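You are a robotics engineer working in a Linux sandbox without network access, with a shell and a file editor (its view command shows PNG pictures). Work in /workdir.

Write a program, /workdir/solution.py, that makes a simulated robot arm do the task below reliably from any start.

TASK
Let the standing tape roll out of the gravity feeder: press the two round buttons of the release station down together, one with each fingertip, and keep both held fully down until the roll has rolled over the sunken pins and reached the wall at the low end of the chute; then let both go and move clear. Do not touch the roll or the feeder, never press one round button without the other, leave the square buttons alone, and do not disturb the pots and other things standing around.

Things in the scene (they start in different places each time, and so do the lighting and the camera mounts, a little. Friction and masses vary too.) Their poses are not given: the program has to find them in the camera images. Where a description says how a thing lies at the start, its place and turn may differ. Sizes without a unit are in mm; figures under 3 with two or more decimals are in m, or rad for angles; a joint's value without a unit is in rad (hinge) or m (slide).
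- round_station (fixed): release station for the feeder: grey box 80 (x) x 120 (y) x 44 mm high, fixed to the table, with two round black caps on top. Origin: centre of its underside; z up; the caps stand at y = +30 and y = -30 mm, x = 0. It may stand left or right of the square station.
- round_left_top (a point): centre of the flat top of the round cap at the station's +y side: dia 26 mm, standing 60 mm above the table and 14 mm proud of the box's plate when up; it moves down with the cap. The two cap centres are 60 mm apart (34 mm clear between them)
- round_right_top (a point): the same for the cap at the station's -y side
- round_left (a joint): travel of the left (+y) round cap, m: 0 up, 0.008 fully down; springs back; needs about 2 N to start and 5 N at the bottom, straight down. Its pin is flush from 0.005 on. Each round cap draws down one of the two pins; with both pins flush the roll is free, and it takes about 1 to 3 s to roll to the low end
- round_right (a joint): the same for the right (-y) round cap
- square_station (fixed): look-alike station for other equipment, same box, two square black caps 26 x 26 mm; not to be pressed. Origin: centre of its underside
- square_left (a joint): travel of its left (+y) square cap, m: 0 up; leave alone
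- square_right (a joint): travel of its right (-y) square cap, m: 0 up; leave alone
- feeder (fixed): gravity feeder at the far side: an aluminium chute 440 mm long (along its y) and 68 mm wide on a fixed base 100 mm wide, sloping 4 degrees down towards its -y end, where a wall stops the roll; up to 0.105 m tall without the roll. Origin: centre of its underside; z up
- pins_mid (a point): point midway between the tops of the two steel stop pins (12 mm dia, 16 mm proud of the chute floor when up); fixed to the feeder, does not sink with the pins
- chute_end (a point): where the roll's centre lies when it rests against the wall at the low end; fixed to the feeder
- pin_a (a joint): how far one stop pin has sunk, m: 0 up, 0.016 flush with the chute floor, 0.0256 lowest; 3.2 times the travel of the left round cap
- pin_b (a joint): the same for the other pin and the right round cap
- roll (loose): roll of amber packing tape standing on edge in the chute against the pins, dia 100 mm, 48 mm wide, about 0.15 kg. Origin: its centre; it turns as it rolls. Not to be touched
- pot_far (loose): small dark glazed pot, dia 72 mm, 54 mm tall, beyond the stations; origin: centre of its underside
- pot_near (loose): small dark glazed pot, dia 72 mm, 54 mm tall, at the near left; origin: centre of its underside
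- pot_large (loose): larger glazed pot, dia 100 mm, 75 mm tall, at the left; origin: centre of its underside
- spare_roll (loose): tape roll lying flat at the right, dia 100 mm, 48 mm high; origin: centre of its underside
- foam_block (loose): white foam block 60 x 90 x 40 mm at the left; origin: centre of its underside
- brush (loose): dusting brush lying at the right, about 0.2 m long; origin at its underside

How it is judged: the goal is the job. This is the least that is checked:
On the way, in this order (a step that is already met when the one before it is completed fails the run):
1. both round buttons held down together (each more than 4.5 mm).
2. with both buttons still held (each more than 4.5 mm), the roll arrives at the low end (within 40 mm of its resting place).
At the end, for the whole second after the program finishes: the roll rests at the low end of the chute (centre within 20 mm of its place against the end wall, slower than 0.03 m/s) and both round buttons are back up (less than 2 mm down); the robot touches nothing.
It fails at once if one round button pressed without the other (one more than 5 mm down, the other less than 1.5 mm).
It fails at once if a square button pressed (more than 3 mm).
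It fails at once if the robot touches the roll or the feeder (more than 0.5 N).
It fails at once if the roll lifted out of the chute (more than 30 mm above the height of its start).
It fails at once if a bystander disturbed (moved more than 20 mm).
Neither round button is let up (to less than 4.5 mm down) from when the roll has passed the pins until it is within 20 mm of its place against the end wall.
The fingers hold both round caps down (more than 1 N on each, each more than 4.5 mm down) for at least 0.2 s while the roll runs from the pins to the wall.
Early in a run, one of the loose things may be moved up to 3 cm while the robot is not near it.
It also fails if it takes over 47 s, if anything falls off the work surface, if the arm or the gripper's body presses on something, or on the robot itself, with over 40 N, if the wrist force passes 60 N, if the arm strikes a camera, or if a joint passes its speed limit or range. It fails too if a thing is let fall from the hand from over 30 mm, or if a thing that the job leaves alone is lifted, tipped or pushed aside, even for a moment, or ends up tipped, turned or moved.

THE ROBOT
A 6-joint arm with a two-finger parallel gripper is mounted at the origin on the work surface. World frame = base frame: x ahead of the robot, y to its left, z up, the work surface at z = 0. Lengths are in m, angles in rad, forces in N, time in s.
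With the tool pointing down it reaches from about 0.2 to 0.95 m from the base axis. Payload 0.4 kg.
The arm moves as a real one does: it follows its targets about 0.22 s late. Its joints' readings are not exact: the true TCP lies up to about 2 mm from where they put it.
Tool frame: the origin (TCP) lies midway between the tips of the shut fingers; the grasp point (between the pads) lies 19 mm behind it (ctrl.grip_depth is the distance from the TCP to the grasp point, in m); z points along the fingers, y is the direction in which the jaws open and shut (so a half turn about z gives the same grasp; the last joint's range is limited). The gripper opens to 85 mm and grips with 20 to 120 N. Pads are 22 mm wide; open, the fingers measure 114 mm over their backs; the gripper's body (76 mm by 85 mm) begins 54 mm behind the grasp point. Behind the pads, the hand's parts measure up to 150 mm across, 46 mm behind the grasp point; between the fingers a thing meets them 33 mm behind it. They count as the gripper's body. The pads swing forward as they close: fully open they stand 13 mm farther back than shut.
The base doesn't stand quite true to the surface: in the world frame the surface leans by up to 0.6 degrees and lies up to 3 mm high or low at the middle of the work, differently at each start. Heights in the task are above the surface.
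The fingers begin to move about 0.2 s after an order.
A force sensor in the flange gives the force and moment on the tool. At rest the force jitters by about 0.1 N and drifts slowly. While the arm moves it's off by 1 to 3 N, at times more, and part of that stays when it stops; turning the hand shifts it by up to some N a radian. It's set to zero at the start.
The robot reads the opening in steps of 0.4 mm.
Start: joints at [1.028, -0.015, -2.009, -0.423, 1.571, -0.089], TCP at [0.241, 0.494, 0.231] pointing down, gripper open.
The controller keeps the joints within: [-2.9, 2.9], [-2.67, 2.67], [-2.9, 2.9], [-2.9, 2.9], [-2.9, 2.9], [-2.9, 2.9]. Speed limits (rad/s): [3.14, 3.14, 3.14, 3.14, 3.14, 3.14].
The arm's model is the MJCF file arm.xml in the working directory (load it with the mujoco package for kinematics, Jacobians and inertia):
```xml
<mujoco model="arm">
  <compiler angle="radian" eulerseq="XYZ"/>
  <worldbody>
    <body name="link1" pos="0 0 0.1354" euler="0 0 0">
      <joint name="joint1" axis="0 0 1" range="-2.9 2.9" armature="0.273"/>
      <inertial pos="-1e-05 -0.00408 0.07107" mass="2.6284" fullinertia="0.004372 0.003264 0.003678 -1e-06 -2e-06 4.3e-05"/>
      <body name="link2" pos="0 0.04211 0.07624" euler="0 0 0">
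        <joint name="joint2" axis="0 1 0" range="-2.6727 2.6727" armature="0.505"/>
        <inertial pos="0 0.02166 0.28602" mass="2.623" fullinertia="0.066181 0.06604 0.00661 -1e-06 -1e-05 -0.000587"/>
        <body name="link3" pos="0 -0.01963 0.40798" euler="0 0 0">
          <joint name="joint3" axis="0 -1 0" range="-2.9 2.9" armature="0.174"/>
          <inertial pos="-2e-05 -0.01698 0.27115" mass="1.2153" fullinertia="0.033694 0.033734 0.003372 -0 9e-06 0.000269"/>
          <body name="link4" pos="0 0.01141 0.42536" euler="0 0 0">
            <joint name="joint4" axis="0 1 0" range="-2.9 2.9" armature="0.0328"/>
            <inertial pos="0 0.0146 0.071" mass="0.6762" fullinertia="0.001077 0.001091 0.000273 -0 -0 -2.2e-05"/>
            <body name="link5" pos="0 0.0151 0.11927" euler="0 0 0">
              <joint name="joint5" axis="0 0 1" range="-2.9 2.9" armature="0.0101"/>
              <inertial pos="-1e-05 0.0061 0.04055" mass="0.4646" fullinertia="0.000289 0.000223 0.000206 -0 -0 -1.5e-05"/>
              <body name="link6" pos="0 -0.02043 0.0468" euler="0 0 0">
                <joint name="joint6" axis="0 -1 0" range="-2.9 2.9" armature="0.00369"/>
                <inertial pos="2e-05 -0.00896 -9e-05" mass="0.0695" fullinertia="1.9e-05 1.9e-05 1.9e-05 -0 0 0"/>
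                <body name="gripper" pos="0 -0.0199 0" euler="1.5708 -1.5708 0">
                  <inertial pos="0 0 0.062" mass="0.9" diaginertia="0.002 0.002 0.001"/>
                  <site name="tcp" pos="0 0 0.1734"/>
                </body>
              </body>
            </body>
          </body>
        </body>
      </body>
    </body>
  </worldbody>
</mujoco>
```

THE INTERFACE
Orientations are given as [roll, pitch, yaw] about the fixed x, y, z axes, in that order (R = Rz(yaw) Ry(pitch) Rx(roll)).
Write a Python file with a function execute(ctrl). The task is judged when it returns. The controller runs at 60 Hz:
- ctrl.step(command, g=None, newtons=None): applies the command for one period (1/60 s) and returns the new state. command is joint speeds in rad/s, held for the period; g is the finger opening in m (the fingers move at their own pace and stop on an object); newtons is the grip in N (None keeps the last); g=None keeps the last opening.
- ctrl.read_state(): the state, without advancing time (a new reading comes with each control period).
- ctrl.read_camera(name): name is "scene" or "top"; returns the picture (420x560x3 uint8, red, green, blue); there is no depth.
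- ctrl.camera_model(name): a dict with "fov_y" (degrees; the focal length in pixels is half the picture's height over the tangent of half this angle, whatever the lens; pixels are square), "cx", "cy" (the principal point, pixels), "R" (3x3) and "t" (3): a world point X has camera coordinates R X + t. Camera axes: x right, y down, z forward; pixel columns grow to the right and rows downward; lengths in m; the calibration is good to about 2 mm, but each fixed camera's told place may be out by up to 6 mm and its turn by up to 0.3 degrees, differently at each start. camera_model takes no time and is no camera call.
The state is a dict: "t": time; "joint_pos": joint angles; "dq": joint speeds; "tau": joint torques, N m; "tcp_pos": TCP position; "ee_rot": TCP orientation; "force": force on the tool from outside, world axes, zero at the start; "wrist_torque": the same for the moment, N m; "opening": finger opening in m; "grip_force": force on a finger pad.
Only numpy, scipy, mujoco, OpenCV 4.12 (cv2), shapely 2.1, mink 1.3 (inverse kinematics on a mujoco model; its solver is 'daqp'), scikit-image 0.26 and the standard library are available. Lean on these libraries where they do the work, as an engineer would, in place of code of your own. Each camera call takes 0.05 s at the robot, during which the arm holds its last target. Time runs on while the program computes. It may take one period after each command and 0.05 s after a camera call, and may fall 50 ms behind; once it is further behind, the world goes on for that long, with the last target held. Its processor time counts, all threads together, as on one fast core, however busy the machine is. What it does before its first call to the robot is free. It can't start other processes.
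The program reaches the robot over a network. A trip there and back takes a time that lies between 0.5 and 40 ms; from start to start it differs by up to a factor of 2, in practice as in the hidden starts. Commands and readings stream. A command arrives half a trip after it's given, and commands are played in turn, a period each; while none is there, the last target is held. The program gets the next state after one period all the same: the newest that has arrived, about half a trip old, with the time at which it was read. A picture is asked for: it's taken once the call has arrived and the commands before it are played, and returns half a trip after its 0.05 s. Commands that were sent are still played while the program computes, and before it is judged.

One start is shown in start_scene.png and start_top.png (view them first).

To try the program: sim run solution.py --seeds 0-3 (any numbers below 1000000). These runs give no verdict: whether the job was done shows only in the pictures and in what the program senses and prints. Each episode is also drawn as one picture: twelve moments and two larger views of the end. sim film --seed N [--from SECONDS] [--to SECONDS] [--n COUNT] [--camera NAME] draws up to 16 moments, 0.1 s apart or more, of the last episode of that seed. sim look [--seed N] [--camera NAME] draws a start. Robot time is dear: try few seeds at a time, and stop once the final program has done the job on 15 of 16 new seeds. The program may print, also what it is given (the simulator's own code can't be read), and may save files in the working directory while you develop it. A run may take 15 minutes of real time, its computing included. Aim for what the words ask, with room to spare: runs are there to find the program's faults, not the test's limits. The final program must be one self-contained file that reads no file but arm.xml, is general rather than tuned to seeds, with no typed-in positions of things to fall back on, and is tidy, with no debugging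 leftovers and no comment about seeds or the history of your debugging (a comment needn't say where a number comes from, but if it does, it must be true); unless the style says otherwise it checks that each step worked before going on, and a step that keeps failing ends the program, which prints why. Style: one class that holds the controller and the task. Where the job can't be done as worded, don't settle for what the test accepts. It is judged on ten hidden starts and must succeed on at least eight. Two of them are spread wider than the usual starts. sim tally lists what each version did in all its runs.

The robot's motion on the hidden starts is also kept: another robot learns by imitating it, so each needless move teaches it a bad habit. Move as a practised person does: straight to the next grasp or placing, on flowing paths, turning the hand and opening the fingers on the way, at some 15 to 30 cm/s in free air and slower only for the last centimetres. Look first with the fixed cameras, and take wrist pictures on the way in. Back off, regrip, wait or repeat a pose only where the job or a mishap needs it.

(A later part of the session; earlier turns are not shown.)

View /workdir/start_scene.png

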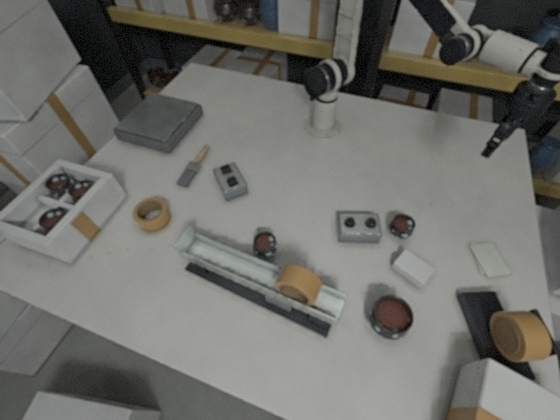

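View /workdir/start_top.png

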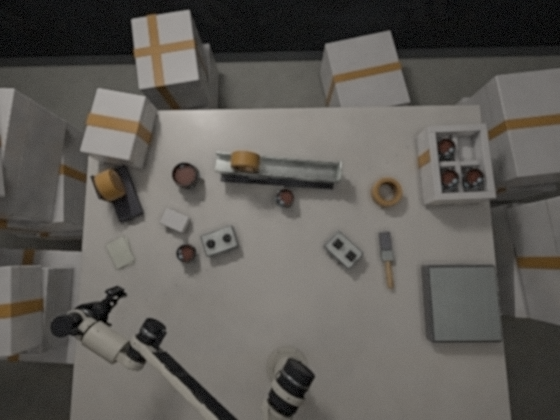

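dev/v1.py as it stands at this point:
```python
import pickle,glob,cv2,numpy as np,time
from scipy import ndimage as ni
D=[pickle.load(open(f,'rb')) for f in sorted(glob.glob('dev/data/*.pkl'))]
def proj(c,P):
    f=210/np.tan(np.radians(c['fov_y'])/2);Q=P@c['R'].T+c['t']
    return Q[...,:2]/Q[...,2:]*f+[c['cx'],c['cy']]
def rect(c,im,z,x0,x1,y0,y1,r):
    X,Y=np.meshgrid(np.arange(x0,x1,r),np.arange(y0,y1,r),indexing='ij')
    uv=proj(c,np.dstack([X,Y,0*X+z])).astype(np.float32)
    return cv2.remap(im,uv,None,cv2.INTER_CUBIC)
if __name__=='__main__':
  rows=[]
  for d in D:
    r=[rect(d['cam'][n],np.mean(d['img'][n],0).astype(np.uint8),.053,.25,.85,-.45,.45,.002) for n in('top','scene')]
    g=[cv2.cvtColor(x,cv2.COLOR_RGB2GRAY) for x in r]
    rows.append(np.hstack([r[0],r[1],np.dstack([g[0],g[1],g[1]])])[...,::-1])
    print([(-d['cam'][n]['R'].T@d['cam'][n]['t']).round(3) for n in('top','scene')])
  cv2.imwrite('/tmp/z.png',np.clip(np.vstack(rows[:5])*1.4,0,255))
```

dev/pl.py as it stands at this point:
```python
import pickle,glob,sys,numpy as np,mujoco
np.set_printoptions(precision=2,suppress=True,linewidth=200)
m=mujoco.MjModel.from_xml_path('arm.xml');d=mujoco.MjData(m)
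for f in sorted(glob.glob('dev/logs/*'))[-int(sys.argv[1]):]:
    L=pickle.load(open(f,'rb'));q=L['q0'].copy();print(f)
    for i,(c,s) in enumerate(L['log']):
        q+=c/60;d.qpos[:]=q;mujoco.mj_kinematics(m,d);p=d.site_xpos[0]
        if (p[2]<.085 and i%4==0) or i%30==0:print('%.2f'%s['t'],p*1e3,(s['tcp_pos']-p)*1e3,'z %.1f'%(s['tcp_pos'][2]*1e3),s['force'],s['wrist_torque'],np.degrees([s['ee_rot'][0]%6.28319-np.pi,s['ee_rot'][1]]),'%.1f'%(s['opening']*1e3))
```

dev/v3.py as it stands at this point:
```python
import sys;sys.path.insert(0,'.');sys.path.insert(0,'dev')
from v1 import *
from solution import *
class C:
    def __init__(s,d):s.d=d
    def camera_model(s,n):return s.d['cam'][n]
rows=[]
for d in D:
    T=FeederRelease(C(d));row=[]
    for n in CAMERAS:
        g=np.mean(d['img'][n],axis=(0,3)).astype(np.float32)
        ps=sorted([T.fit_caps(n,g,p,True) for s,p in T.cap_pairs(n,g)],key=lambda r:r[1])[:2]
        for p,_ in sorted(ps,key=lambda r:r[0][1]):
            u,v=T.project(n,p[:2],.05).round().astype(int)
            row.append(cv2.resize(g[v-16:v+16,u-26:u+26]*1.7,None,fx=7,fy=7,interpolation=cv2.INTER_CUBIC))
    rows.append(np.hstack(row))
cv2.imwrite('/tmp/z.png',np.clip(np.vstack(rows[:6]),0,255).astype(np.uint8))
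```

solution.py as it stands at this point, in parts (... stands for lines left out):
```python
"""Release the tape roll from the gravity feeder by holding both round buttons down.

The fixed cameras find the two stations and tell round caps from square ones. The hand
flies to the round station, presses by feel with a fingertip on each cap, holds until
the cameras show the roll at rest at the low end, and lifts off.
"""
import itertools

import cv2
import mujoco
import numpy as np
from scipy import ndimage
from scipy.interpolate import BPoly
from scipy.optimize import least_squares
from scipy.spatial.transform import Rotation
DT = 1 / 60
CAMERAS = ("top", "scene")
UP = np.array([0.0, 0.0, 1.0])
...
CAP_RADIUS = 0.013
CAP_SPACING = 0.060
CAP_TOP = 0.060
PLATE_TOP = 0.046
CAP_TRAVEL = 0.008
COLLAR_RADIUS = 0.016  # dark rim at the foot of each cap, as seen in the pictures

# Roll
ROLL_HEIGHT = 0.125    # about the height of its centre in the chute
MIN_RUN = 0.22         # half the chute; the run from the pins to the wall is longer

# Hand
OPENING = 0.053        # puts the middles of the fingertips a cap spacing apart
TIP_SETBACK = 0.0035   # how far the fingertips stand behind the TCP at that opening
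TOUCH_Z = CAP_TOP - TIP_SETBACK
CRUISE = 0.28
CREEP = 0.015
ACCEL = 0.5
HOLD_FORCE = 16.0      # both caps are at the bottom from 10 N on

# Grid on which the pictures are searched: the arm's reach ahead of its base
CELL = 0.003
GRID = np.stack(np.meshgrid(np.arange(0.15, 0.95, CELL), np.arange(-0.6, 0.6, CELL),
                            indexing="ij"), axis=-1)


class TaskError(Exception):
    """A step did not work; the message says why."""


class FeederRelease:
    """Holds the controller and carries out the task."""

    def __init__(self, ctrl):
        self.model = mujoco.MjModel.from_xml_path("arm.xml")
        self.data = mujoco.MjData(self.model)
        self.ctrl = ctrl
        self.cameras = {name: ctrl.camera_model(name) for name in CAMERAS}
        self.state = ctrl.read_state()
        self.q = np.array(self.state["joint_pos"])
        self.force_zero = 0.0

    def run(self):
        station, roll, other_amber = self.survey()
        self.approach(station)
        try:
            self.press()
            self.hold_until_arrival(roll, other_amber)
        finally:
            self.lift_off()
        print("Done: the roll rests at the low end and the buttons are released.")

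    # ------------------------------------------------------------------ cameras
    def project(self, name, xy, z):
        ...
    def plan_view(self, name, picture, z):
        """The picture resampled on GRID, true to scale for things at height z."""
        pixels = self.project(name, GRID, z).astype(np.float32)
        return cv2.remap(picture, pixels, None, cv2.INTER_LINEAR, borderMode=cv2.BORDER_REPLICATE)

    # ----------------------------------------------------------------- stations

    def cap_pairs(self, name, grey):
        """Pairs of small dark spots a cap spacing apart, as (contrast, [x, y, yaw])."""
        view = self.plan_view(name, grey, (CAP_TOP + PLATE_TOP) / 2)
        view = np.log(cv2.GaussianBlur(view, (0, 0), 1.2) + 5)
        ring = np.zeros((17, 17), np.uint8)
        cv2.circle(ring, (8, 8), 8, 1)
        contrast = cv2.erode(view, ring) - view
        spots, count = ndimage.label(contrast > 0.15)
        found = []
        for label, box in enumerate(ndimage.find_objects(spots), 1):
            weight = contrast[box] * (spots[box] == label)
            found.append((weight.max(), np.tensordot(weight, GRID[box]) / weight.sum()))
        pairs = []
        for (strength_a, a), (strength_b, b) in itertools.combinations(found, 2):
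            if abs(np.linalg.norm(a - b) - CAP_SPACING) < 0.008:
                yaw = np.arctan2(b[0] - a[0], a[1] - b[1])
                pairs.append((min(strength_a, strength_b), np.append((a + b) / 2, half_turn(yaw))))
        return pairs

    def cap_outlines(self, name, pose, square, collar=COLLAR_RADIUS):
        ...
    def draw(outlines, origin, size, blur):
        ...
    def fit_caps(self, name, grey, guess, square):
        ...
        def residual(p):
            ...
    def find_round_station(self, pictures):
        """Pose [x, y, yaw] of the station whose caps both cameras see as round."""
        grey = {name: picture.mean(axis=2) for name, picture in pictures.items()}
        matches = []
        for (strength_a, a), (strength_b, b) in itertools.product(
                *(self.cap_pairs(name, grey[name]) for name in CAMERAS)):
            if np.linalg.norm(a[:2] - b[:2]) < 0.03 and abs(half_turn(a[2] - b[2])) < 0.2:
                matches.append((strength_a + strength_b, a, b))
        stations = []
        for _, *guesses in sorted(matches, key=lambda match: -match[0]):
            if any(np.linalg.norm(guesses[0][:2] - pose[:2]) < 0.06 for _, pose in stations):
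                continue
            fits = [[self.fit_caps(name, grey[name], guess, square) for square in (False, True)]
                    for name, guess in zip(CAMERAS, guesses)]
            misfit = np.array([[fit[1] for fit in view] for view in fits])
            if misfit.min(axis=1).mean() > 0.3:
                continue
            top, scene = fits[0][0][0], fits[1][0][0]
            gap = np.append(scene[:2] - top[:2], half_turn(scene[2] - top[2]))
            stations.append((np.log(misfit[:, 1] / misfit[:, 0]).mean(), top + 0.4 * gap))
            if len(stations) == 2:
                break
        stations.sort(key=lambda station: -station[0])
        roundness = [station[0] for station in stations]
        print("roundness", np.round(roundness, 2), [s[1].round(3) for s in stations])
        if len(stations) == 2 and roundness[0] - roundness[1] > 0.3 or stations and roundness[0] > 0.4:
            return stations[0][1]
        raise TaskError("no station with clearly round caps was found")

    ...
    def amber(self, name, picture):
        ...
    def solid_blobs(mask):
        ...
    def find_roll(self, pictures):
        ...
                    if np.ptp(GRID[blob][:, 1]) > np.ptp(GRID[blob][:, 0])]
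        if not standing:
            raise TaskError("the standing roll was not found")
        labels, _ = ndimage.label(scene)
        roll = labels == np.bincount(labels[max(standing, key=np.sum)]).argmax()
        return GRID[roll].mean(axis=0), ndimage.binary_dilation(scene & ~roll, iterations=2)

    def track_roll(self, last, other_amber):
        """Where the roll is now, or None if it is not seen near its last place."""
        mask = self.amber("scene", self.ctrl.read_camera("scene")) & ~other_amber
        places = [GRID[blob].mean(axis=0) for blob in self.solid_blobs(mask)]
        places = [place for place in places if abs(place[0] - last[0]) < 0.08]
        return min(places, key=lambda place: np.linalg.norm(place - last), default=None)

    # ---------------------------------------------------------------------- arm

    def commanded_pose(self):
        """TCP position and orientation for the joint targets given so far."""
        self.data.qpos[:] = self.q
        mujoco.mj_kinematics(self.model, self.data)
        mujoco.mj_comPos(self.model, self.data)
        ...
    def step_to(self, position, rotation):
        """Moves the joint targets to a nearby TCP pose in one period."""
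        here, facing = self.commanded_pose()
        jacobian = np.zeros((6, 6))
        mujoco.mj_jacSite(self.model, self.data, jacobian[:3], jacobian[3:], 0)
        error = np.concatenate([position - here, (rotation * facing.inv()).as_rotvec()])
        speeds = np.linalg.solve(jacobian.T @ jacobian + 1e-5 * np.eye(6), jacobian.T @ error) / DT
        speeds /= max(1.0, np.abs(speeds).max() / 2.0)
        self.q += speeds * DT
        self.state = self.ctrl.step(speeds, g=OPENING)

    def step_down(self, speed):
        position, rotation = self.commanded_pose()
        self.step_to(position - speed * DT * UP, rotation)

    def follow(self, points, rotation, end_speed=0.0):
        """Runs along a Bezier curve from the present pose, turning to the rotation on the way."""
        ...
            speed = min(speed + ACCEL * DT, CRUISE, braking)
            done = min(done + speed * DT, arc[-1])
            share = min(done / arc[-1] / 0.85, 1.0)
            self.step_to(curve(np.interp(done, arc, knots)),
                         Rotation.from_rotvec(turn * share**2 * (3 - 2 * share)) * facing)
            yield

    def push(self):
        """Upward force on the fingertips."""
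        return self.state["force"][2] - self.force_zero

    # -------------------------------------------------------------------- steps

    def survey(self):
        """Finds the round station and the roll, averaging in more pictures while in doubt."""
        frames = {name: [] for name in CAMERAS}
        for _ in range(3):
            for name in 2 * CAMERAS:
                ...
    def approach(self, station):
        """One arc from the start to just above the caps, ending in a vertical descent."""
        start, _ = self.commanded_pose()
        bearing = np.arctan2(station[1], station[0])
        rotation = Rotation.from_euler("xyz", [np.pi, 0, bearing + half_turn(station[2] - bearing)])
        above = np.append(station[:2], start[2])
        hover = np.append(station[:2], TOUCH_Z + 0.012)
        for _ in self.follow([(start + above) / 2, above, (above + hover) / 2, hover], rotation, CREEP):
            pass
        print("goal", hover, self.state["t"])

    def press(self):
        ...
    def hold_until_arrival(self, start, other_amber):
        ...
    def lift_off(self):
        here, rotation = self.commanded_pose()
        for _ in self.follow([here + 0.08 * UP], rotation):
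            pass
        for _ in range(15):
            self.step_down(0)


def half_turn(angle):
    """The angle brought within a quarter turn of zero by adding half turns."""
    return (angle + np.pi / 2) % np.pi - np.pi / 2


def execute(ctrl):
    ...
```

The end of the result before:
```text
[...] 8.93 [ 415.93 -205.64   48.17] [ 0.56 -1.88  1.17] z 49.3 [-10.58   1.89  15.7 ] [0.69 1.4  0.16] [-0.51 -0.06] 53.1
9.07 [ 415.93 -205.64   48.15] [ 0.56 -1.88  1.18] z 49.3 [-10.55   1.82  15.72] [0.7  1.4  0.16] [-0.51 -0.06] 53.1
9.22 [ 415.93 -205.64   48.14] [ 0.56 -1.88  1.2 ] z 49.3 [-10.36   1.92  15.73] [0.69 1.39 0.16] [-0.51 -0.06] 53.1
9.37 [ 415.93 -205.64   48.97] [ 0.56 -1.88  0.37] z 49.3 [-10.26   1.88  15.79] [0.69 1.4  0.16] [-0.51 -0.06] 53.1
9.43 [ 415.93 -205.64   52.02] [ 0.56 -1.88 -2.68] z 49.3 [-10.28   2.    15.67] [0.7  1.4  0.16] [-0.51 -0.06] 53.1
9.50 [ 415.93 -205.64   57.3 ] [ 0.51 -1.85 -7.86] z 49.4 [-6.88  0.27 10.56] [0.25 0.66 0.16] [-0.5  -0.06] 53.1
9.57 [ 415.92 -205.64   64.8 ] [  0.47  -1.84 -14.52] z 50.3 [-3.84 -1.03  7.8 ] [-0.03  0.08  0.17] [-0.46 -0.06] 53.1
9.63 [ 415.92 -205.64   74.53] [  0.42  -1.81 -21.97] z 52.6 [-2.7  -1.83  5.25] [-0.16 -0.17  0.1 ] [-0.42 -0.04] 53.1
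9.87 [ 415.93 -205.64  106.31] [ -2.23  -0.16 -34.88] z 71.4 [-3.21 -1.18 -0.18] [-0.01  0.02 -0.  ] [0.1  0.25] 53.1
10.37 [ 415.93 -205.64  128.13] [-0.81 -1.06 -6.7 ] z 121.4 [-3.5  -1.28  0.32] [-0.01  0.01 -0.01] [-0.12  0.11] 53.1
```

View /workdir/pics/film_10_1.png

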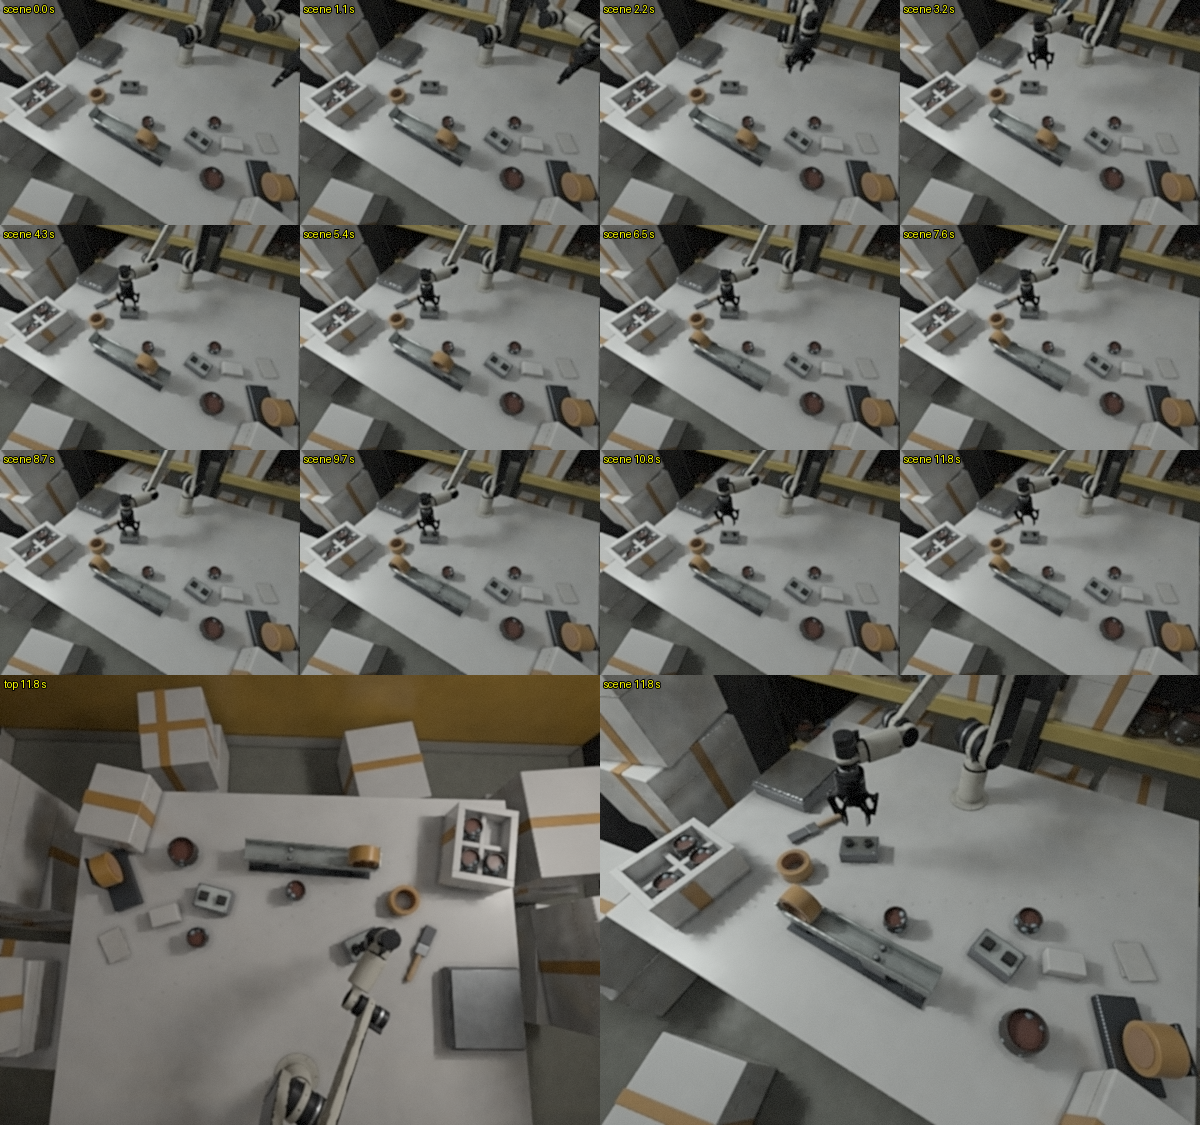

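```bash
cd /workdir; python - <<'E'
s=open('solution.py').read()
a=s.index("# Hand\n");b=s.index("# Grid on")
s=s[:a]+'''# Hand
OPENING = 0.053        # puts the middles of the fingertips a cap spacing apart
TOUCH_Z = CAP_TOP - 0.002  # TCP height at first touch: the part-open fingers end behind the TCP
HEIGHT_DOUBT = 0.010   # the caps may be met this much higher or lower
SENSOR_LEVER = 0.187   # from the force sensor to the fingertips
LAG = 0.26             # of the arm behind its targets, with the network's delay
CRUISE = 0.28
CREEP = 0.015
ACCEL = 0.5
TOUCH_FORCE = 2.0
BOTTOM_FORCE = 5.0     # on one cap at the end of its travel
HOLD_FORCES = (8.0, 14.0)  # band in which each fingertip's force is kept
MAX_LEAN = 0.03        # of the hand, to bring both caps to their stops

'''+s[b:]
s=s.replace('''        self.force_zero = 0.0
''','''        self.wrenches = deque(maxlen=4)
        self.wrench_zero = np.zeros(6)
        self.lean = 0.0
''').replace("import itertools\n","import itertools\nfrom collections import deque\n")
s=s.replace('''            self.lift_off()
        print("Done''','''            self.lift_off()
        if self.finger_forces().sum() > BOTTOM_FORCE:
            raise TaskError("the hand still presses on something after lifting off")
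        print("Done''')
s=s.replace('''        print("roundness", np.round(roundness, 2), [s[1].round(3) for s in stations])
        if len(stations) == 2 and roundness[0] - roundness[1] > 0.3 or stations and roundness[0] > 0.4:
''','''        # A station seen alone has to look round; of two, one has to look clearly rounder.
        if stations and roundness[0] > (roundness[1] + 0.4 if len(stations) == 2 else 0.3):
''')
a=s.index("    def track_roll");b=s.index("    # ---------------------------------------------------------------------- arm")
s=s[:a]+'''    def track_roll(self, start, other_amber):
        """Where the roll is now, or None if it is not seen in the chute."""
        near_chute = np.all(np.abs(GRID - start) < [0.15, 0.44], axis=-1)
        mask = self.amber("scene", self.ctrl.read_camera("scene")) & near_chute & ~other_amber
        blobs = self.solid_blobs(mask)
        return GRID[max(blobs, key=np.sum)].mean(axis=0) if blobs else None

'''+s[b:]
s=s.replace('''g=OPENING)

    def step_down(self, speed):
        position, rotation = self.commanded_pose()
        self.step_to(position - speed * DT * UP, rotation)
''','''g=OPENING)
        self.wrenches.append(np.concatenate([self.state["force"], self.state["wrist_torque"]]))

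    def step_down(self, speed, lean=0.0):
        """One period straight down, leaning the hand by an angle about its x axis."""
        position, rotation = self.commanded_pose()
        self.step_to(position - speed * DT * UP, rotation * Rotation.from_rotvec([lean, 0, 0]))
''')
s=s.replace("            yield\n","")
a=s.index("    def push(self)");b=s.index("    # -------------------------------------------------------------------- steps")
s=s[:a]+'''    def finger_forces(self):
        """Forces with which the fingertips on the tool's +y and -y sides press down."""
        wrench = np.mean(self.wrenches, axis=0) - self.wrench_zero
        force, moment = self.commanded_pose()[1].inv().apply(wrench.reshape(2, 3))
        difference = -(moment[0] + SENSOR_LEVER * force[1]) / (CAP_SPACING / 2)
        return (-force[2] + np.array([difference, -difference])) / 2

    def step_holding(self):
        """One period of easing each fingertip towards the band of holding forces."""
        forces = self.finger_forces()
        speeds = np.clip(0.0007 * (np.clip(forces, *HOLD_FORCES) - forces), -0.002, 0.005)
        lean = np.clip(self.lean + (speeds[0] - speeds[1]) / CAP_SPACING * DT, -MAX_LEAN, MAX_LEAN)
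        self.step_down(speeds.mean(), lean - self.lean)
        self.lean = lean

'''+s[b:]
a=s.index("        hover = np.append");b=s.index("def half_turn")
s=s[:a]+'''        hover = np.append(station[:2], TOUCH_Z + HEIGHT_DOUBT)
        self.follow([(start + above) / 2, above, (above + hover) / 2, hover], rotation, CREEP)

    def press(self):
        """Creeps down until the caps are felt, then pushes both to their stops."""
        # The arm is still well above its target, so the sensor is zeroed on the move.
        free = []
        for _ in range(round(LAG / DT)):
            self.step_down(CREEP)
            free.append(self.wrenches[-1])
        self.wrench_zero = np.mean(free[len(free) // 3:], axis=0)

        while self.finger_forces().sum() < TOUCH_FORCE:
            if self.state["tcp_pos"][2] < TOUCH_Z - HEIGHT_DOUBT:
                raise TaskError("the caps were not felt where they were seen")
            self.step_down(CREEP)
        touch_z = self.state["tcp_pos"][2]

        # The target already leads the arm; it is taken to just short of the stops.
        for _ in range(round(((CAP_TRAVEL - 0.0005) / CREEP - LAG) / DT)):
            if self.finger_forces().sum() > 2 * HOLD_FORCES[0]:
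                break
            self.step_down(CREEP)
        for _ in range(round(2.0 / DT)):
            self.step_holding()
            if self.finger_forces().min() > BOTTOM_FORCE + 1:
                break
        depth = touch_z - self.state["tcp_pos"][2]
        if depth < 0.6 * CAP_TRAVEL:
            raise TaskError(f"the caps gave way by only {1000 * depth:.1f} mm")
        print(f"Caps pressed {1000 * depth:.1f} mm with {self.finger_forces().round(1)} N.")

    def hold_until_arrival(self, start, other_amber):
        """Keeps both caps down until the roll has run down the chute and come to rest."""
        deadline = self.state["t"] + 12.0
        places = deque(maxlen=3)
        run = 0.0
        while self.state["t"] < deadline:
            place = self.track_roll(start, other_amber)
            if place is not None:
                places.append(place)
                run = np.linalg.norm(place - start)
                if run > MIN_RUN and len(places) == places.maxlen and np.ptp(places, axis=0).max() < 0.004:
                    print(f"The roll ran {1000 * run:.0f} mm and stopped.")
                    return
            for _ in range(5):
                self.step_holding()
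        raise TaskError(f"the roll was not seen to rest at the low end (it ran {1000 * run:.0f} mm)")

    def lift_off(self):
        """Lets both caps up together and stops well above the station."""
        here, rotation = self.commanded_pose()
        self.follow([here + 0.08 * UP], rotation)
        for _ in range(round(LAG / DT)):
            self.step_down(0.0)


'''+s[b:]
s=s.replace("spots, count = ndimage","spots, _ = ndimage")
s=s.replace('''        for _ in range(round(2.0''','''        for _ in range(round(2.0''')
s=s.replace('''        while self.finger_forces().sum() < TOUCH_FORCE:
            if self.state["tcp_pos"][2] <''','''        while self.finger_forces().sum() < TOUCH_FORCE:
            if self.commanded_pose()[0][2] + LAG * CREEP <''')
open('solution.py','w').write(s)
E
cat > dev/pl2.py <<'E'
import pickle,glob,sys,numpy as np,cv2
from scipy.spatial.transform import Rotation as R
np.set_printoptions(precision=1,suppress=True,linewidth=200)
for f in sorted(glob.glob('dev/logs/*'))[-int(sys.argv[1]):]:
    L=pickle.load(open(f,'rb'));S=[s for c,s in L['log']]
    z=np.array([s['tcp_pos'][2] for s in S]);W=np.array([np.r_[s['force'],s['wrist_torque']] for s in S])
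    i0=np.argmax(z<.069);W-=W[i0-8:i0].mean(0);print(S[i0]['tcp_pos']*1e3)
    for i in range(i0,len(S),6):
        F,M=R.from_euler('xyz',S[i]['ee_rot']).inv().apply(W[i-3:i+1].mean(0).reshape(2,3));d=-(M[0]+.187*F[1])/.03
        if -F[2]>1:print('  %.2f z %.1f'%(S[i]['t'],z[i]*1e3),F,np.array([-F[2]+d,-F[2]-d])/2,'lean %.2f'%np.degrees(R.from_euler('xyz',S[i]['ee_rot']).as_matrix()[2,1]),S[i]['opening'].__round__(4))
E
cat solution.py dev/wrap.py > dev/logged.py && sim run dev/logged.py --seeds 1-4; python dev/pl2.py 4
```

```text
seed 1: ran (9.37 s, 0.05 s of it while the program computed)
  peaks (forces smoothed over 0.04 s; joint_speed as a share of its limit): {'wrist_N': 23.64, 'joint_speed': 0.25}
  printed:
    Caps pressed 7.7 mm with [ 6.1 10.7] N.
    The roll ran 260 mm and stopped.
    Done: the roll rests at the low end and the buttons are released.
seed 2: ran (9.46 s, 0.08 s of it while the program computed)
  peaks (forces smoothed over 0.04 s; joint_speed as a share of its limit): {'wrist_N': 23.33, 'joint_speed': 0.24}
  printed:
    Caps pressed 7.7 mm with [ 6.6 10. ] N.
    The roll ran 263 mm and stopped.
    Done: the roll rests at the low end and the buttons are released.
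seed 3: ran (9.47 s, 0.07 s of it while the program computed)
  peaks (forces smoothed over 0.04 s; joint_speed as a share of its limit): {'wrist_N': 27.82, 'joint_speed': 0.25}
  printed:
    Caps pressed 7.7 mm with [ 6.3 12. ] N.
    The roll ran 262 mm and stopped.
    Done: the roll rests at the low end and the buttons are released.
seed 4: ran (8.08 s, 0.07 s of it while the program computed)
  peaks (forces smoothed over 0.04 s; joint_speed as a share of its limit): {'wrist_N': 19.63, 'joint_speed': 0.32}
  printed:
    Caps pressed 7.8 mm with [8.5 6.5] N.
    The roll ran 271 mm and stopped.
    Done: the roll rests at the low end and the buttons are released.
seed 1 drawn, picture: /workdir/pics/film_14_1.png
seed 2 drawn, picture: /workdir/pics/film_14_2.png
seed 3 drawn, picture: /workdir/pics/film_14_3.png
seed 4 drawn, picture: /workdir/pics/film_14_4.png
4 run
[493.  197.8  68.8]
  3.77 z 58.7 [-0.6  0.4 -1.7] [1.6 0.1] lean -0.06 0.0531
  3.88 z 57.5 [-2.3  1.9 -4.2] [2.8 1.4] lean 0.04 0.0531
  3.98 z 56.1 [-2.2  3.  -5. ] [2.9 2.1] lean 0.15 0.0531
  4.08 z 54.6 [-3.3  3.1 -5.9] [3. 3.] lean 0.05 0.0531
  4.17 z 53.3 [-3.3  4.2 -7.2] [3.3 3.9] lean 0.07 0.0531
  4.28 z 52.4 [-3.6  4.4 -7.8] [4.  3.8] lean 0.05 0.0531
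  4.38 z 51.8 [-3.9  4.7 -8.3] [4.3 4.1] lean -0.01 0.0531
  4.47 z 51.4 [-4.2  4.7 -8.6] [4.5 4.1] lean -0.09 0.0531
  4.58 z 51.1 [-4.4  4.7 -8.9] [5.1 3.8] lean -0.17 0.0531
  4.67 z 51.0 [ -5.3   5.6 -10.6] [6.5 4.1] lean -0.21 0.0531
  4.78 z 50.9 [ -6.4   6.8 -13. ] [9.1 3.9] lean -0.22 0.0531
  4.88 z 50.9 [ -7.1   7.5 -14.7] [10.7  4. ] lean -0.22 0.0531
  4.97 z 50.8 [ -5.8   6.  -14.6] [10.1  4.4] lean -0.17 0.0531
  5.08 z 50.8 [ -5.1   5.2 -14.3] [10.6  3.7] lean -0.06 0.0531
  5.26 z 50.8 [ -5.5   5.8 -15.2] [8.1 7.1] lean 0.21 0.0531
  5.43 z 50.8 [ -6.3   6.8 -16.6] [ 5.6 11. ] lean 0.37 0.0531
  5.61 z 50.8 [ -6.5   7.1 -17. ] [ 5.2 11.8] lean 0.37 0.0531
  5.71 z 50.8 [ -6.4   7.2 -17. ] [ 5.3 11.7] lean 0.36 0.0531
  5.81 z 51.1 [ -3.7   4.2 -12.6] [4.7 7.9] lean 0.38 0.0531
  5.91 z 54.7 [ 0.7 -0.3 -5.4] [1.8 3.7] lean 0.35 0.0531
[ 415.6 -208.7   68.7]
  5.01 z 57.0 [-0.7 -0.4 -1.3] [0.  1.3] lean 0.30 0.0531
  5.11 z 55.7 [-1.8 -2.5 -4.4] [2.7 1.8] lean 0.36 0.0531
  5.21 z 54.3 [-2.1 -3.1 -5.7] [2.9 2.8] lean 0.34 0.0531
  5.31 z 52.8 [-2.7 -4.  -6.5] [4.  2.5] lean 0.35 0.0531
  5.41 z 51.4 [-3.3 -4.4 -7.4] [3.8 3.5] lean 0.36 0.0531
  5.51 z 50.5 [-3.5 -4.8 -8.2] [4.  4.2] lean 0.38 0.0531
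  5.61 z 49.9 [-3.6 -5.1 -8.8] [4.4 4.4] lean 0.40 0.0531
  5.71 z 49.5 [-4.  -5.4 -9. ] [4.8 4.2] lean 0.39 0.0531
  5.81 z 49.3 [ -5.5  -7.3 -12.5] [5.  7.6] lean 0.39 0.0531
  5.91 z 49.3 [ -7.   -9.1 -15.6] [ 4.6 11. ] lean 0.40 0.0531
  6.01 z 49.3 [ -7.7  -9.7 -17.4] [ 5.1 12.3] lean 0.40 0.0531
  6.11 z 49.2 [ -7.9  -9.6 -18.3] [ 4.8 13.5] lean 0.35 0.0531
  6.21 z 49.2 [ -6.6  -6.9 -17.6] [ 4.9 12.7] lean 0.26 0.0531
  6.39 z 49.0 [ -6.5  -6.5 -16.7] [ 5.9 10.8] lean -0.04 0.0531
  6.58 z 49.0 [ -7.3  -8.  -18.9] [9.  9.9] lean -0.20 0.0531
  6.76 z 49.0 [ -7.7  -9.1 -20.2] [12.1  8.1] lean -0.28 0.0531
  6.94 z 49.0 [ -7.8  -9.4 -20.5] [13.2  7.3] lean -0.31 0.0531
  7.04 z 49.0 [ -7.3  -8.7 -19.6] [13.8  5.8] lean -0.36 0.0531
  7.14 z 50.6 [-1.8 -0.1 -7.6] [5.6 2. ] lean -0.52 0.0531
  7.24 z 56.3 [-0.3  2.5 -2.9] [1.7 1.2] lean -0.63 0.0531
[ 413.3 -150.7   68.7]
  5.20 z 51.0 [-2.1 -1.6 -3.3] [1.8 1.5] lean 0.09 0.0531
  5.30 z 49.6 [-2.6 -2.1 -4.3] [2.4 1.8] lean 0.09 0.0531
  5.40 z 48.1 [-3.1 -2.6 -5.7] [3.2 2.5] lean 0.09 0.0531
  5.50 z 46.7 [-3.9 -2.9 -6.7] [3.4 3.3] lean 0.10 0.0531
  5.60 z 45.6 [-4.1 -3.2 -7.5] [3.7 3.7] lean 0.10 0.0531
  5.70 z 44.9 [-4.5 -3.5 -8.2] [4.4 3.8] lean 0.09 0.0531
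  5.80 z 44.4 [-4.6 -3.8 -8.6] [4.5 4.1] lean 0.07 0.0531
  5.90 z 44.0 [-5.1 -4.1 -9.1] [4.9 4.2] lean 0.04 0.0531
  6.00 z 43.9 [ -8.2  -5.3 -13.6] [4.8 8.8] lean 0.01 0.0531
  6.10 z 43.9 [-10.   -6.  -16.4] [ 4.6 11.7] lean -0.04 0.0531
  6.20 z 43.8 [-10.9  -6.7 -18. ] [ 5.8 12.2] lean -0.13 0.0531
  6.38 z 43.8 [ -9.4  -6.8 -18.1] [11.2  6.9] lean -0.32 0.0531
  6.63 z 43.8 [ -8.   -6.7 -19.1] [15.3  3.8] lean -0.41 0.0531
  6.82 z 43.8 [ -8.2  -7.  -19.6] [15.4  4.2] lean -0.40 0.0531
  6.99 z 43.8 [-11.3  -9.6 -21.9] [13.9  7.9] lean -0.28 0.0531
  7.09 z 43.8 [-12.9  -9.9 -22.8] [10.9 11.9] lean -0.21 0.0531
  7.19 z 44.2 [ -5.9  -5.9 -11.6] [5.4 6.2] lean -0.22 0.0531
  7.29 z 48.3 [ 1.9 -1.7 -4.9] [2.4 2.5] lean -0.23 0.0531
[ 435.7 -156.2   68.9]
  5.21 z 53.2 [-2.3 -0.3 -3.1] [1.7 1.4] lean 0.08 0.0531
  5.31 z 51.8 [-3.4 -0.5 -4.6] [3.  1.6] lean 0.08 0.0531
  5.41 z 50.3 [-4.4 -0.6 -5.7] [3.8 2. ] lean 0.08 0.0531
  5.51 z 48.8 [-5.1 -0.4 -6.8] [3.6 3.2] lean 0.07 0.0531
  5.61 z 47.7 [-5.8 -0.6 -7.7] [4.5 3.2] lean 0.07 0.0531
  5.71 z 47.0 [-5.9 -0.9 -8.3] [4.7 3.6] lean 0.03 0.0531
  5.81 z 46.5 [-6.2 -0.8 -8.7] [4.7 4. ] lean -0.03 0.0531
  5.91 z 46.2 [ -7.3  -0.5 -10.5] [4.6 5.9] lean -0.10 0.0531
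  6.01 z 46.1 [ -9.9  -0.2 -13.6] [5.2 8.5] lean -0.19 0.0531
  6.11 z 46.0 [-11.   -0.1 -15.2] [5.3 9.8] lean -0.34 0.0531
  6.21 z 46.0 [-11.9  -0.4 -16.4] [7.1 9.3] lean -0.51 0.0531
  6.46 z 46.0 [-10.   -1.3 -15.3] [11.9  3.5] lean -0.84 0.0531
  6.63 z 46.0 [-12.2  -1.2 -17.5] [13.7  3.7] lean -0.86 0.0531
  6.82 z 46.0 [-12.9  -2.4 -18.5] [14.9  3.6] lean -0.82 0.0531
  7.00 z 45.9 [-12.9  -2.9 -19. ] [14.4  4.6] lean -0.69 0.0531
  7.10 z 45.9 [-12.7  -2.5 -19. ] [12.5  6.5] lean -0.64 0.0531
  7.20 z 46.8 [-3.  -2.5 -8.6] [5.4 3.2] lean -0.64 0.0531
  7.30 z 51.6 [ 1.8 -2.3 -4.5] [2.  2.5] lean -0.63 0.0531
```

```bash
cd /workdir; python - <<'E'
s=open('solution.py').read()
s=s.replace("CAP_TOP - 0.002  #","CAP_TOP - 0.0035  #").replace("HEIGHT_DOUBT = 0.010","HEIGHT_DOUBT = 0.012")
s=s.replace('''HOLD_FORCES = (8.0, 14.0)  # band in which each fingertip's force is kept
''','''HOLD_FORCES = (16.0, 26.0)  # band in which the force on both caps together is kept
''')
a=s.index("    def step_holding");b=s.index("        self.lean = lean\n")
s=s[:a]+'''    def step_holding(self):
        """One period of keeping the force in its band and leaning towards the lighter fingertip."""
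        forces = self.finger_forces()
        total, difference = forces.sum(), forces[1] - forces[0]
        speed = np.clip(0.0004 * (np.clip(total, *HOLD_FORCES) - total), -0.002, 0.005)
        rate = np.clip(0.005 * (difference - np.clip(difference, -3.0, 3.0)), -0.02, 0.02)
        lean = np.clip(self.lean + rate * DT, -MAX_LEAN, MAX_LEAN)
        self.step_down(speed, lean - self.lean)
'''+s[b:]
a=s.index("        # The target already");b=s.index("        depth = touch_z")
s=s[:a]+'''        # The target already leads the arm, so it has less than the caps' travel left to go.
        for _ in range(round((CAP_TRAVEL / CREEP - LAG) / DT)):
            if self.finger_forces().sum() > HOLD_FORCES[0]:
                break
            self.step_down(CREEP)
        deadline = self.state["t"] + 3.0
        while self.finger_forces().sum() < 2 * BOTTOM_FORCE + 4:
            if self.state["t"] > deadline:
                raise TaskError("the caps' stops were not felt")
            self.step_holding()
'''+s[b:]
s=s.replace("with {self.finger_forces().round(1)} N.","with {self.finger_forces().sum():.0f} N.")
open('solution.py','w').write(s)
E
rm dev/logs/*; cat solution.py dev/wrap.py > dev/logged.py && sim run dev/logged.py --seeds 10-13; python dev/pl2.py 4
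```

```text
seed 10: ran (7.89 s, 0.07 s of it while the program computed)
  peaks (forces smoothed over 0.04 s; joint_speed as a share of its limit): {'wrist_N': 22.86, 'joint_speed': 0.3}
  printed:
    Caps pressed 7.9 mm with 14 N.
    The roll ran 269 mm and stopped.
    Done: the roll rests at the low end and the buttons are released.
seed 11: ran (8.5 s, 0.06 s of it while the program computed)
  peaks (forces smoothed over 0.04 s; joint_speed as a share of its limit): {'wrist_N': 26.65, 'joint_speed': 0.26}
  printed:
    Caps pressed 7.6 mm with 14 N.
    The roll ran 261 mm and stopped.
    Done: the roll rests at the low end and the buttons are released.
seed 12: ran (8.77 s, 0.07 s of it while the program computed)
  peaks (forces smoothed over 0.04 s; joint_speed as a share of its limit): {'wrist_N': 23.21, 'joint_speed': 0.23}
  printed:
    Caps pressed 7.8 mm with 14 N.
    The roll ran 263 mm and stopped.
    Done: the roll rests at the low end and the buttons are released.
seed 13: ran (9.28 s, 0.06 s of it while the program computed)
  peaks (forces smoothed over 0.04 s; joint_speed as a share of its limit): {'wrist_N': 26.22, 'joint_speed': 0.25}
  printed:
    Caps pressed 7.4 mm with 15 N.
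    The roll ran 260 mm and stopped.
    Done: the roll rests at the low end and the buttons are released.
seed 10 drawn, picture: /workdir/pics/film_18_10.png
seed 11 drawn, picture: /workdir/pics/film_18_11.png
seed 12 drawn, picture: /workdir/pics/film_18_12.png
seed 13 drawn, picture: /workdir/pics/film_18_13.png
4 run
[462.4 187.   68.9]
  3.88 z 57.9 [-2.3  1.5 -4.3] [2.4 1.8] lean -0.15 0.0531
  3.98 z 56.4 [-3.1  1.4 -5. ] [3.7 1.3] lean -0.17 0.0531
  4.08 z 55.0 [-4.   1.8 -5.8] [3.5 2.3] lean -0.17 0.0531
  4.17 z 53.5 [-4.6  2.1 -7. ] [4.6 2.4] lean -0.18 0.0531
  4.28 z 52.3 [-5.3  2.4 -8.1] [5.4 2.7] lean -0.18 0.0531
  4.38 z 51.6 [-5.7  2.8 -8.5] [5.3 3.2] lean -0.19 0.0531
  4.47 z 51.1 [-5.9  3.2 -8.9] [4.7 4.2] lean -0.19 0.0531
  4.58 z 50.7 [-6.4  3.7 -9.7] [4.6 5.1] lean -0.20 0.0531
  4.67 z 50.6 [ -8.9   5.5 -13.9] [6.9 6.9] lean -0.22 0.0531
  4.84 z 50.6 [-11.3   7.2 -17.4] [9.4 8.1] lean -0.24 0.0531
  5.08 z 50.6 [-10.6   6.4 -16.1] [9.9 6.3] lean -0.27 0.0531
  5.25 z 50.6 [-10.7   6.7 -16.9] [9.5 7.4] lean -0.27 0.0531
  5.42 z 50.6 [-10.7   6.6 -17. ] [9.8 7.2] lean -0.27 0.0531
  5.53 z 50.6 [-10.6   6.6 -17. ] [9.7 7.3] lean -0.27 0.0531
  5.62 z 51.2 [-5.3  2.5 -9.8] [5.5 4.2] lean -0.24 0.0531
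  5.72 z 55.5 [ 0.2 -1.7 -5. ] [2.4 2.5] lean -0.22 0.0531
[ 459.5 -109.9   68.8]
  4.71 z 57.3 [-0.8  0.1 -1. ] [0.3 0.7] lean -0.07 0.0531
  4.81 z 55.9 [-3.1  0.1 -4.2] [2.6 1.6] lean -0.06 0.0531
  4.91 z 54.5 [-3.9  0.5 -5.3] [1.6 3.6] lean -0.06 0.0531
  5.01 z 53.0 [-4.6  0.3 -6.5] [2.9 3.6] lean -0.06 0.0531
  5.11 z 51.7 [-5.3  0.6 -7.4] [2.7 4.6] lean -0.06 0.0531
  5.21 z 50.7 [-6.   0.4 -8.2] [3.8 4.4] lean -0.06 0.0531
  5.31 z 50.0 [-6.2  0.6 -8.8] [3.9 4.9] lean -0.05 0.0531
  5.41 z 49.5 [-6.5  0.5 -9.1] [4.1 5. ] lean -0.05 0.0531
  5.51 z 49.3 [ -8.2   0.8 -11.2] [5.1 6.1] lean -0.03 0.0531
  5.68 z 49.2 [-11.7   1.2 -16. ] [7.7 8.4] lean -0.03 0.0531
  5.85 z 49.2 [-13.1   1.4 -18.1] [8.4 9.8] lean -0.03 0.0531
  6.02 z 49.2 [-12.7   1.3 -17.7] [8.6 9.1] lean -0.03 0.0531
  6.18 z 49.2 [-12.7   1.3 -17.6] [8.4 9.3] lean -0.03 0.0531
  6.36 z 49.2 [-12.7   1.3 -17.7] [8.5 9.2] lean -0.03 0.0531
  6.46 z 49.3 [-11.6   1.4 -16.1] [7.4 8.7] lean -0.03 0.0531
  6.56 z 51.6 [-0.9  0.7 -6.9] [1.6 5.4] lean -0.08 0.0531
  6.66 z 57.9 [ 2.5  0.3 -2.6] [0.4 2.2] lean -0.08 0.0531
[ 418.4 -164.6   69. ]
  5.00 z 56.3 [-0.9 -0.3 -1.9] [1.2 0.7] lean 0.26 0.0531
  5.10 z 55.0 [-2.7 -0.4 -4.4] [1.5 2.9] lean 0.48 0.0531
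  5.20 z 53.5 [-3.4 -0.5 -5.8] [4.  1.8] lean 0.47 0.0531
  5.30 z 52.1 [-4.6 -0.8 -6.6] [4.4 2.1] lean 0.49 0.0531
  5.40 z 50.6 [-5.1 -0.5 -7.8] [3.5 4.3] lean 0.48 0.0531
  5.50 z 49.6 [-5.8 -1.  -8.5] [4.9 3.6] lean 0.48 0.0531
  5.60 z 48.9 [-6.  -0.9 -9.1] [4.5 4.6] lean 0.48 0.0531
  5.70 z 48.7 [-10.4  -1.3 -15. ] [ 4.5 10.5] lean 0.49 0.0531
  5.96 z 48.6 [-14.6  -1.7 -20.9] [ 5.3 15.6] lean 0.51 0.0531
  6.14 z 48.6 [-14.3  -1.5 -20.8] [ 5.1 15.7] lean 0.45 0.0531
  6.32 z 48.6 [-12.7  -1.6 -19.3] [ 5.9 13.4] lean 0.38 0.0531
  6.50 z 48.6 [-12.7  -1.6 -19.1] [ 5.8 13.3] lean 0.30 0.0531
  6.67 z 48.5 [-12.7  -1.6 -18.5] [ 5.6 12.9] lean 0.24 0.0531
  6.86 z 48.5 [-12.8  -1.6 -18.1] [ 5.5 12.6] lean 0.18 0.0531
  6.96 z 48.6 [-10.8  -1.4 -17.3] [ 5.7 11.5] lean 0.14 0.0531
  7.06 z 50.7 [ 0.7  0.5 -7.2] [2.7 4.5] lean 0.09 0.0531
  7.16 z 56.7 [ 2.5  0.3 -2.8] [2.3 0.5] lean -0.03 0.0531
[432.1  94.5  68.8]
  4.43 z 51.3 [-2.3  1.5 -4.4] [3.4 1. ] lean -0.20 0.0531
  4.53 z 49.8 [-3.1  1.9 -5.5] [4.2 1.3] lean -0.20 0.0531
  4.63 z 48.4 [-3.9  2.4 -6.5] [4.3 2.2] lean -0.20 0.0531
  4.73 z 46.9 [-4.2  2.9 -7.5] [4.9 2.6] lean -0.20 0.0531
  4.83 z 45.8 [-4.7  3.1 -8.3] [5.9 2.4] lean -0.21 0.0531
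  4.93 z 45.1 [-5.1  3.4 -8.9] [6.2 2.7] lean -0.21 0.0531
  5.03 z 44.7 [ -6.2   4.5 -11.2] [7.7 3.5] lean -0.20 0.0531
  5.22 z 44.5 [-10.8   8.  -19.2] [14.2  5. ] lean -0.18 0.0531
  5.39 z 44.5 [-12.3   9.2 -21.9] [15.1  6.9] lean -0.15 0.0531
  5.58 z 44.6 [ -9.9   7.6 -20.3] [12.9  7.4] lean -0.11 0.0531
  5.83 z 44.6 [ -9.4   7.4 -19.6] [10.6  9. ] lean -0.06 0.0531
  6.01 z 44.6 [ -9.    7.2 -19.3] [9.8 9.5] lean -0.05 0.0531
  6.11 z 44.6 [ -9.    7.2 -19.3] [9.7 9.6] lean -0.05 0.0531
  6.21 z 44.8 [ -4.    2.9 -13.1] [6.8 6.4] lean -0.03 0.0531
  6.31 z 48.2 [ 0.2 -0.3 -6.1] [3.3 2.8] lean 0.03 0.0531
```

```bash
cd /workdir; python - <<'E'
s=open('solution.py').read()
a=s.index("    def cap_pairs");b=s.index("        spots, _ =")
s=s[:a]+'''    def cap_contrast(self, name, grey):
        """How much darker each cell of GRID is than a ring just wider than a cap around it."""
        view = self.plan_view(name, grey, (CAP_TOP + PLATE_TOP) / 2)
        view = np.log(cv2.GaussianBlur(view, (0, 0), 1.2) + 5)
        ring = cv2.circle(np.zeros((17, 17), np.uint8), (8, 8), 8, 1)
        return cv2.erode(view, ring) - view

    @staticmethod
    def cap_pairs(contrast):
        """Poses [x, y, yaw] of pairs of dark spots a cap spacing apart, the clearest first."""
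'''+s[b:]
s=s.replace('''        return pairs
''','''        return [pose for _, pose in sorted(pairs, key=lambda pair: -pair[0])]

    @staticmethod
    def match_pair(contrast, pose):
        """The pose shifted onto the caps as another camera, calibrated a little differently, sees them."""
        shifts = np.array(list(itertools.product(range(-8, 9), repeat=2))) * CELL
        across = np.array([-np.sin(pose[2]), np.cos(pose[2])]) * CAP_SPACING / 2
        cells = (pose[:2] + shifts - GRID[0, 0]) / CELL
        score = sum(ndimage.map_coordinates(contrast, (cells + side * across / CELL).T, order=1)
                    for side in (-1, 1))
        return pose + np.append(shifts[score.argmax()], 0)
''')
a=s.index("        matches = []");b=s.index("            misfit =")
s=s[:a]+'''        contrast = {name: self.cap_contrast(name, grey[name]) for name in CAMERAS}
        stations = []
        for guess in self.cap_pairs(contrast["top"]):
            if any(np.linalg.norm(guess[:2] - pose[:2]) < CAP_SPACING for _, pose in stations):
                continue
            guesses = {"top": guess, "scene": self.match_pair(contrast["scene"], guess)}
            fits = [[self.fit_caps(name, grey[name], guesses[name], square) for square in (False, True)]
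                    for name in CAMERAS]
'''+s[b:]
s=s.replace('''            top, scene = fits[0][0][0], fits[1][0][0]
            gap = np.append(scene[:2] - top[:2], half_turn(scene[2] - top[2]))
            stations.append((np.log(misfit[:, 1] / misfit[:, 0]).mean(), top + 0.4 * gap))
''','''            # Averaging the views evens out their calibration errors; the top one errs less.
            pose = np.average([view[0][0] for view in fits], axis=0, weights=[0.6, 0.4])
            stations.append((np.log(misfit[:, 1] / misfit[:, 0]).mean(), pose))
''')
open('solution.py','w').write(s)
E
cat > dev/v6.py <<'E'
import sys;sys.path.insert(0,'.');sys.path.insert(0,'dev')
from v1 import *
np.set_printoptions(precision=3,suppress=True)
src=open('solution.py').read().replace("        # A station seen alone","        RN[:]=roundness\n        # A station seen alone");RN=[];exec(src)
Ls=[pickle.load(open(f,'rb')) for f in sorted(glob.glob('dev/logs/*'))]
for L in Ls:D.append(dict(cam=L['cam'],st=D[0]['st'],img={n:[i[2] for i in L['img'][:4] if i[0]==n] for n in CAMERAS}))
rng=np.random.default_rng(0)
class C:
    def __init__(s,d,f,sh=0):s.d=d;s.i=0;s.f=f;s.sh=sh
    def camera_model(s,n):c=dict(s.d['cam'][n]);c['t']=c['t']+(n=='scene')*s.sh*np.array([1,1,0]);return c
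    def read_state(s):return s.d['st']
    def read_camera(s,n):s.i+=1;return np.clip(s.f(s.d['img'][n][s.i//2%2].astype(float)),0,255).astype(np.uint8)
F=[(lambda x:x,0),(lambda x:x*.55+rng.normal(0,3,x.shape),0),(lambda x:x*[1.6,1.45,1.3],0),(lambda x:cv2.GaussianBlur(x*.8+20,(0,0),.8),0),(lambda x:x,.005)]
for d in D:
    o=[]
    for f,sh in F:
        try:r=FeederRelease(C(d,f,sh)).survey()
        except TaskError as e:o.append(str(e));continue
        if not o:r0=r
        o.append('%s %.0f/%.0f'%(np.round(RN,1),np.linalg.norm(r[0][:2]-r0[0][:2])*1e3,np.linalg.norm(r[1]-r0[1])*1e3))
    print(r0[0],*o,sep=' | ')
row=[]
for L in Ls:
    T=FeederRelease(C(dict(cam=L['cam'],st=D[0]['st']),None));s=L['log'][L['img'][-1][1]-1][1]
    u,v=T.project('scene',s['tcp_pos'][:2],.07).astype(int);im=np.mean([i[2] for i in L['img'][-3:]],0)
    row.append(cv2.resize(np.clip(im[v-35:v+25,u-30:u+30,::-1]*1.8,0,255).astype(np.uint8),None,fx=6,fy=6,interpolation=cv2.INTER_CUBIC))
cv2.imwrite('/tmp/z.png',np.hstack(row))
E
OMP_NUM_THREADS=1 python dev/v6.py
```

View /tmp/z.png

```text
[ 0.433 -0.155 -0.466] | [ 0.8 -0.9] 0/0 | [ 0.7 -0.9] 0/1 | [ 0.8 -0.9] 0/0 | [ 0.8 -0.9] 0/3 | [ 0.8 -0.9] 3/7
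[ 0.447  0.165 -0.48 ] | [ 1.  -0.8] 0/0 | [ 0.9 -0.7] 0/0 | [ 1.  -0.8] 0/0 | [ 1.  -0.7] 0/5 | [ 1.  -0.8] 3/7
[ 0.416 -0.206  0.454] | [ 0.4 -0.6] 0/0 | [ 0.3 -0.6] 0/3 | [ 0.4 -0.6] 0/0 | [ 0.4 -0.5] 0/2 | [ 0.4 -0.6] 4/7
[ 0.412 -0.151  0.083] | [ 0.8 -0.4] 0/0 | [ 0.7 -0.3] 0/0 | [ 0.8 -0.4] 0/0 | [ 0.8 -0.3] 0/4 | [ 0.8 -0.4] 3/7
[ 0.4   -0.172 -0.219] | [ 0.6 -0.8] 0/0 | [ 0.5 -0.7] 0/1 | [ 0.6 -0.8] 0/0 | [ 0.6 -0.7] 0/3 | [ 0.6 -0.8] 3/7
[ 0.491  0.2   -0.43 ] | [ 0.8 -1.1] 0/0 | [ 0.8 -0.9] 0/1 | [ 0.8 -1.1] 0/0 | [ 0.8 -1. ] 0/5 | [ 0.8 -1. ] 3/7
[ 0.422 -0.198 -0.274] | [ 0.9 -1. ] 0/0 | [ 0.7 -1. ] 0/0 | [ 0.9 -1. ] 0/0 | [ 0.9 -1. ] 0/3 | [ 0.8 -1.1] 4/8
[ 0.392 -0.223 -0.062] | [ 0.6 -1. ] 0/0 | [ 0.5 -0.9] 0/0 | [ 0.6 -1. ] 0/0 | [ 0.6 -1. ] 0/3 | [ 0.6 -1.1] 4/8
[ 0.459  0.187 -0.348] | [ 0.9 -0.7] 0/0 | [ 0.8 -0.6] 0/2 | [ 0.9 -0.7] 0/0 | [ 0.9 -0.6] 0/4 | [ 0.8 -0.8] 3/6
[ 0.458 -0.109 -0.328] | [ 0.6 -0.6] 0/0 | [ 0.6 -0.6] 0/1 | [ 0.6 -0.6] 0/0 | [ 0.6 -0.5] 0/2 | [ 0.6 -0.6] 3/7
[ 0.417 -0.161 -0.238] | [ 0.7 -0.9] 0/0 | [ 0.6 -0.8] 0/0 | [ 0.7 -0.9] 0/0 | [ 0.7 -0.8] 0/2 | [ 0.7 -0.9] 3/8
[ 0.431  0.095 -0.471] | [ 0.6 -0.7] 0/0 | [ 0.5 -0.6] 0/0 | [ 0.6 -0.6] 0/0 | [ 0.6 -0.7] 0/1 | [ 0.6 -0.7] 3/7
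```

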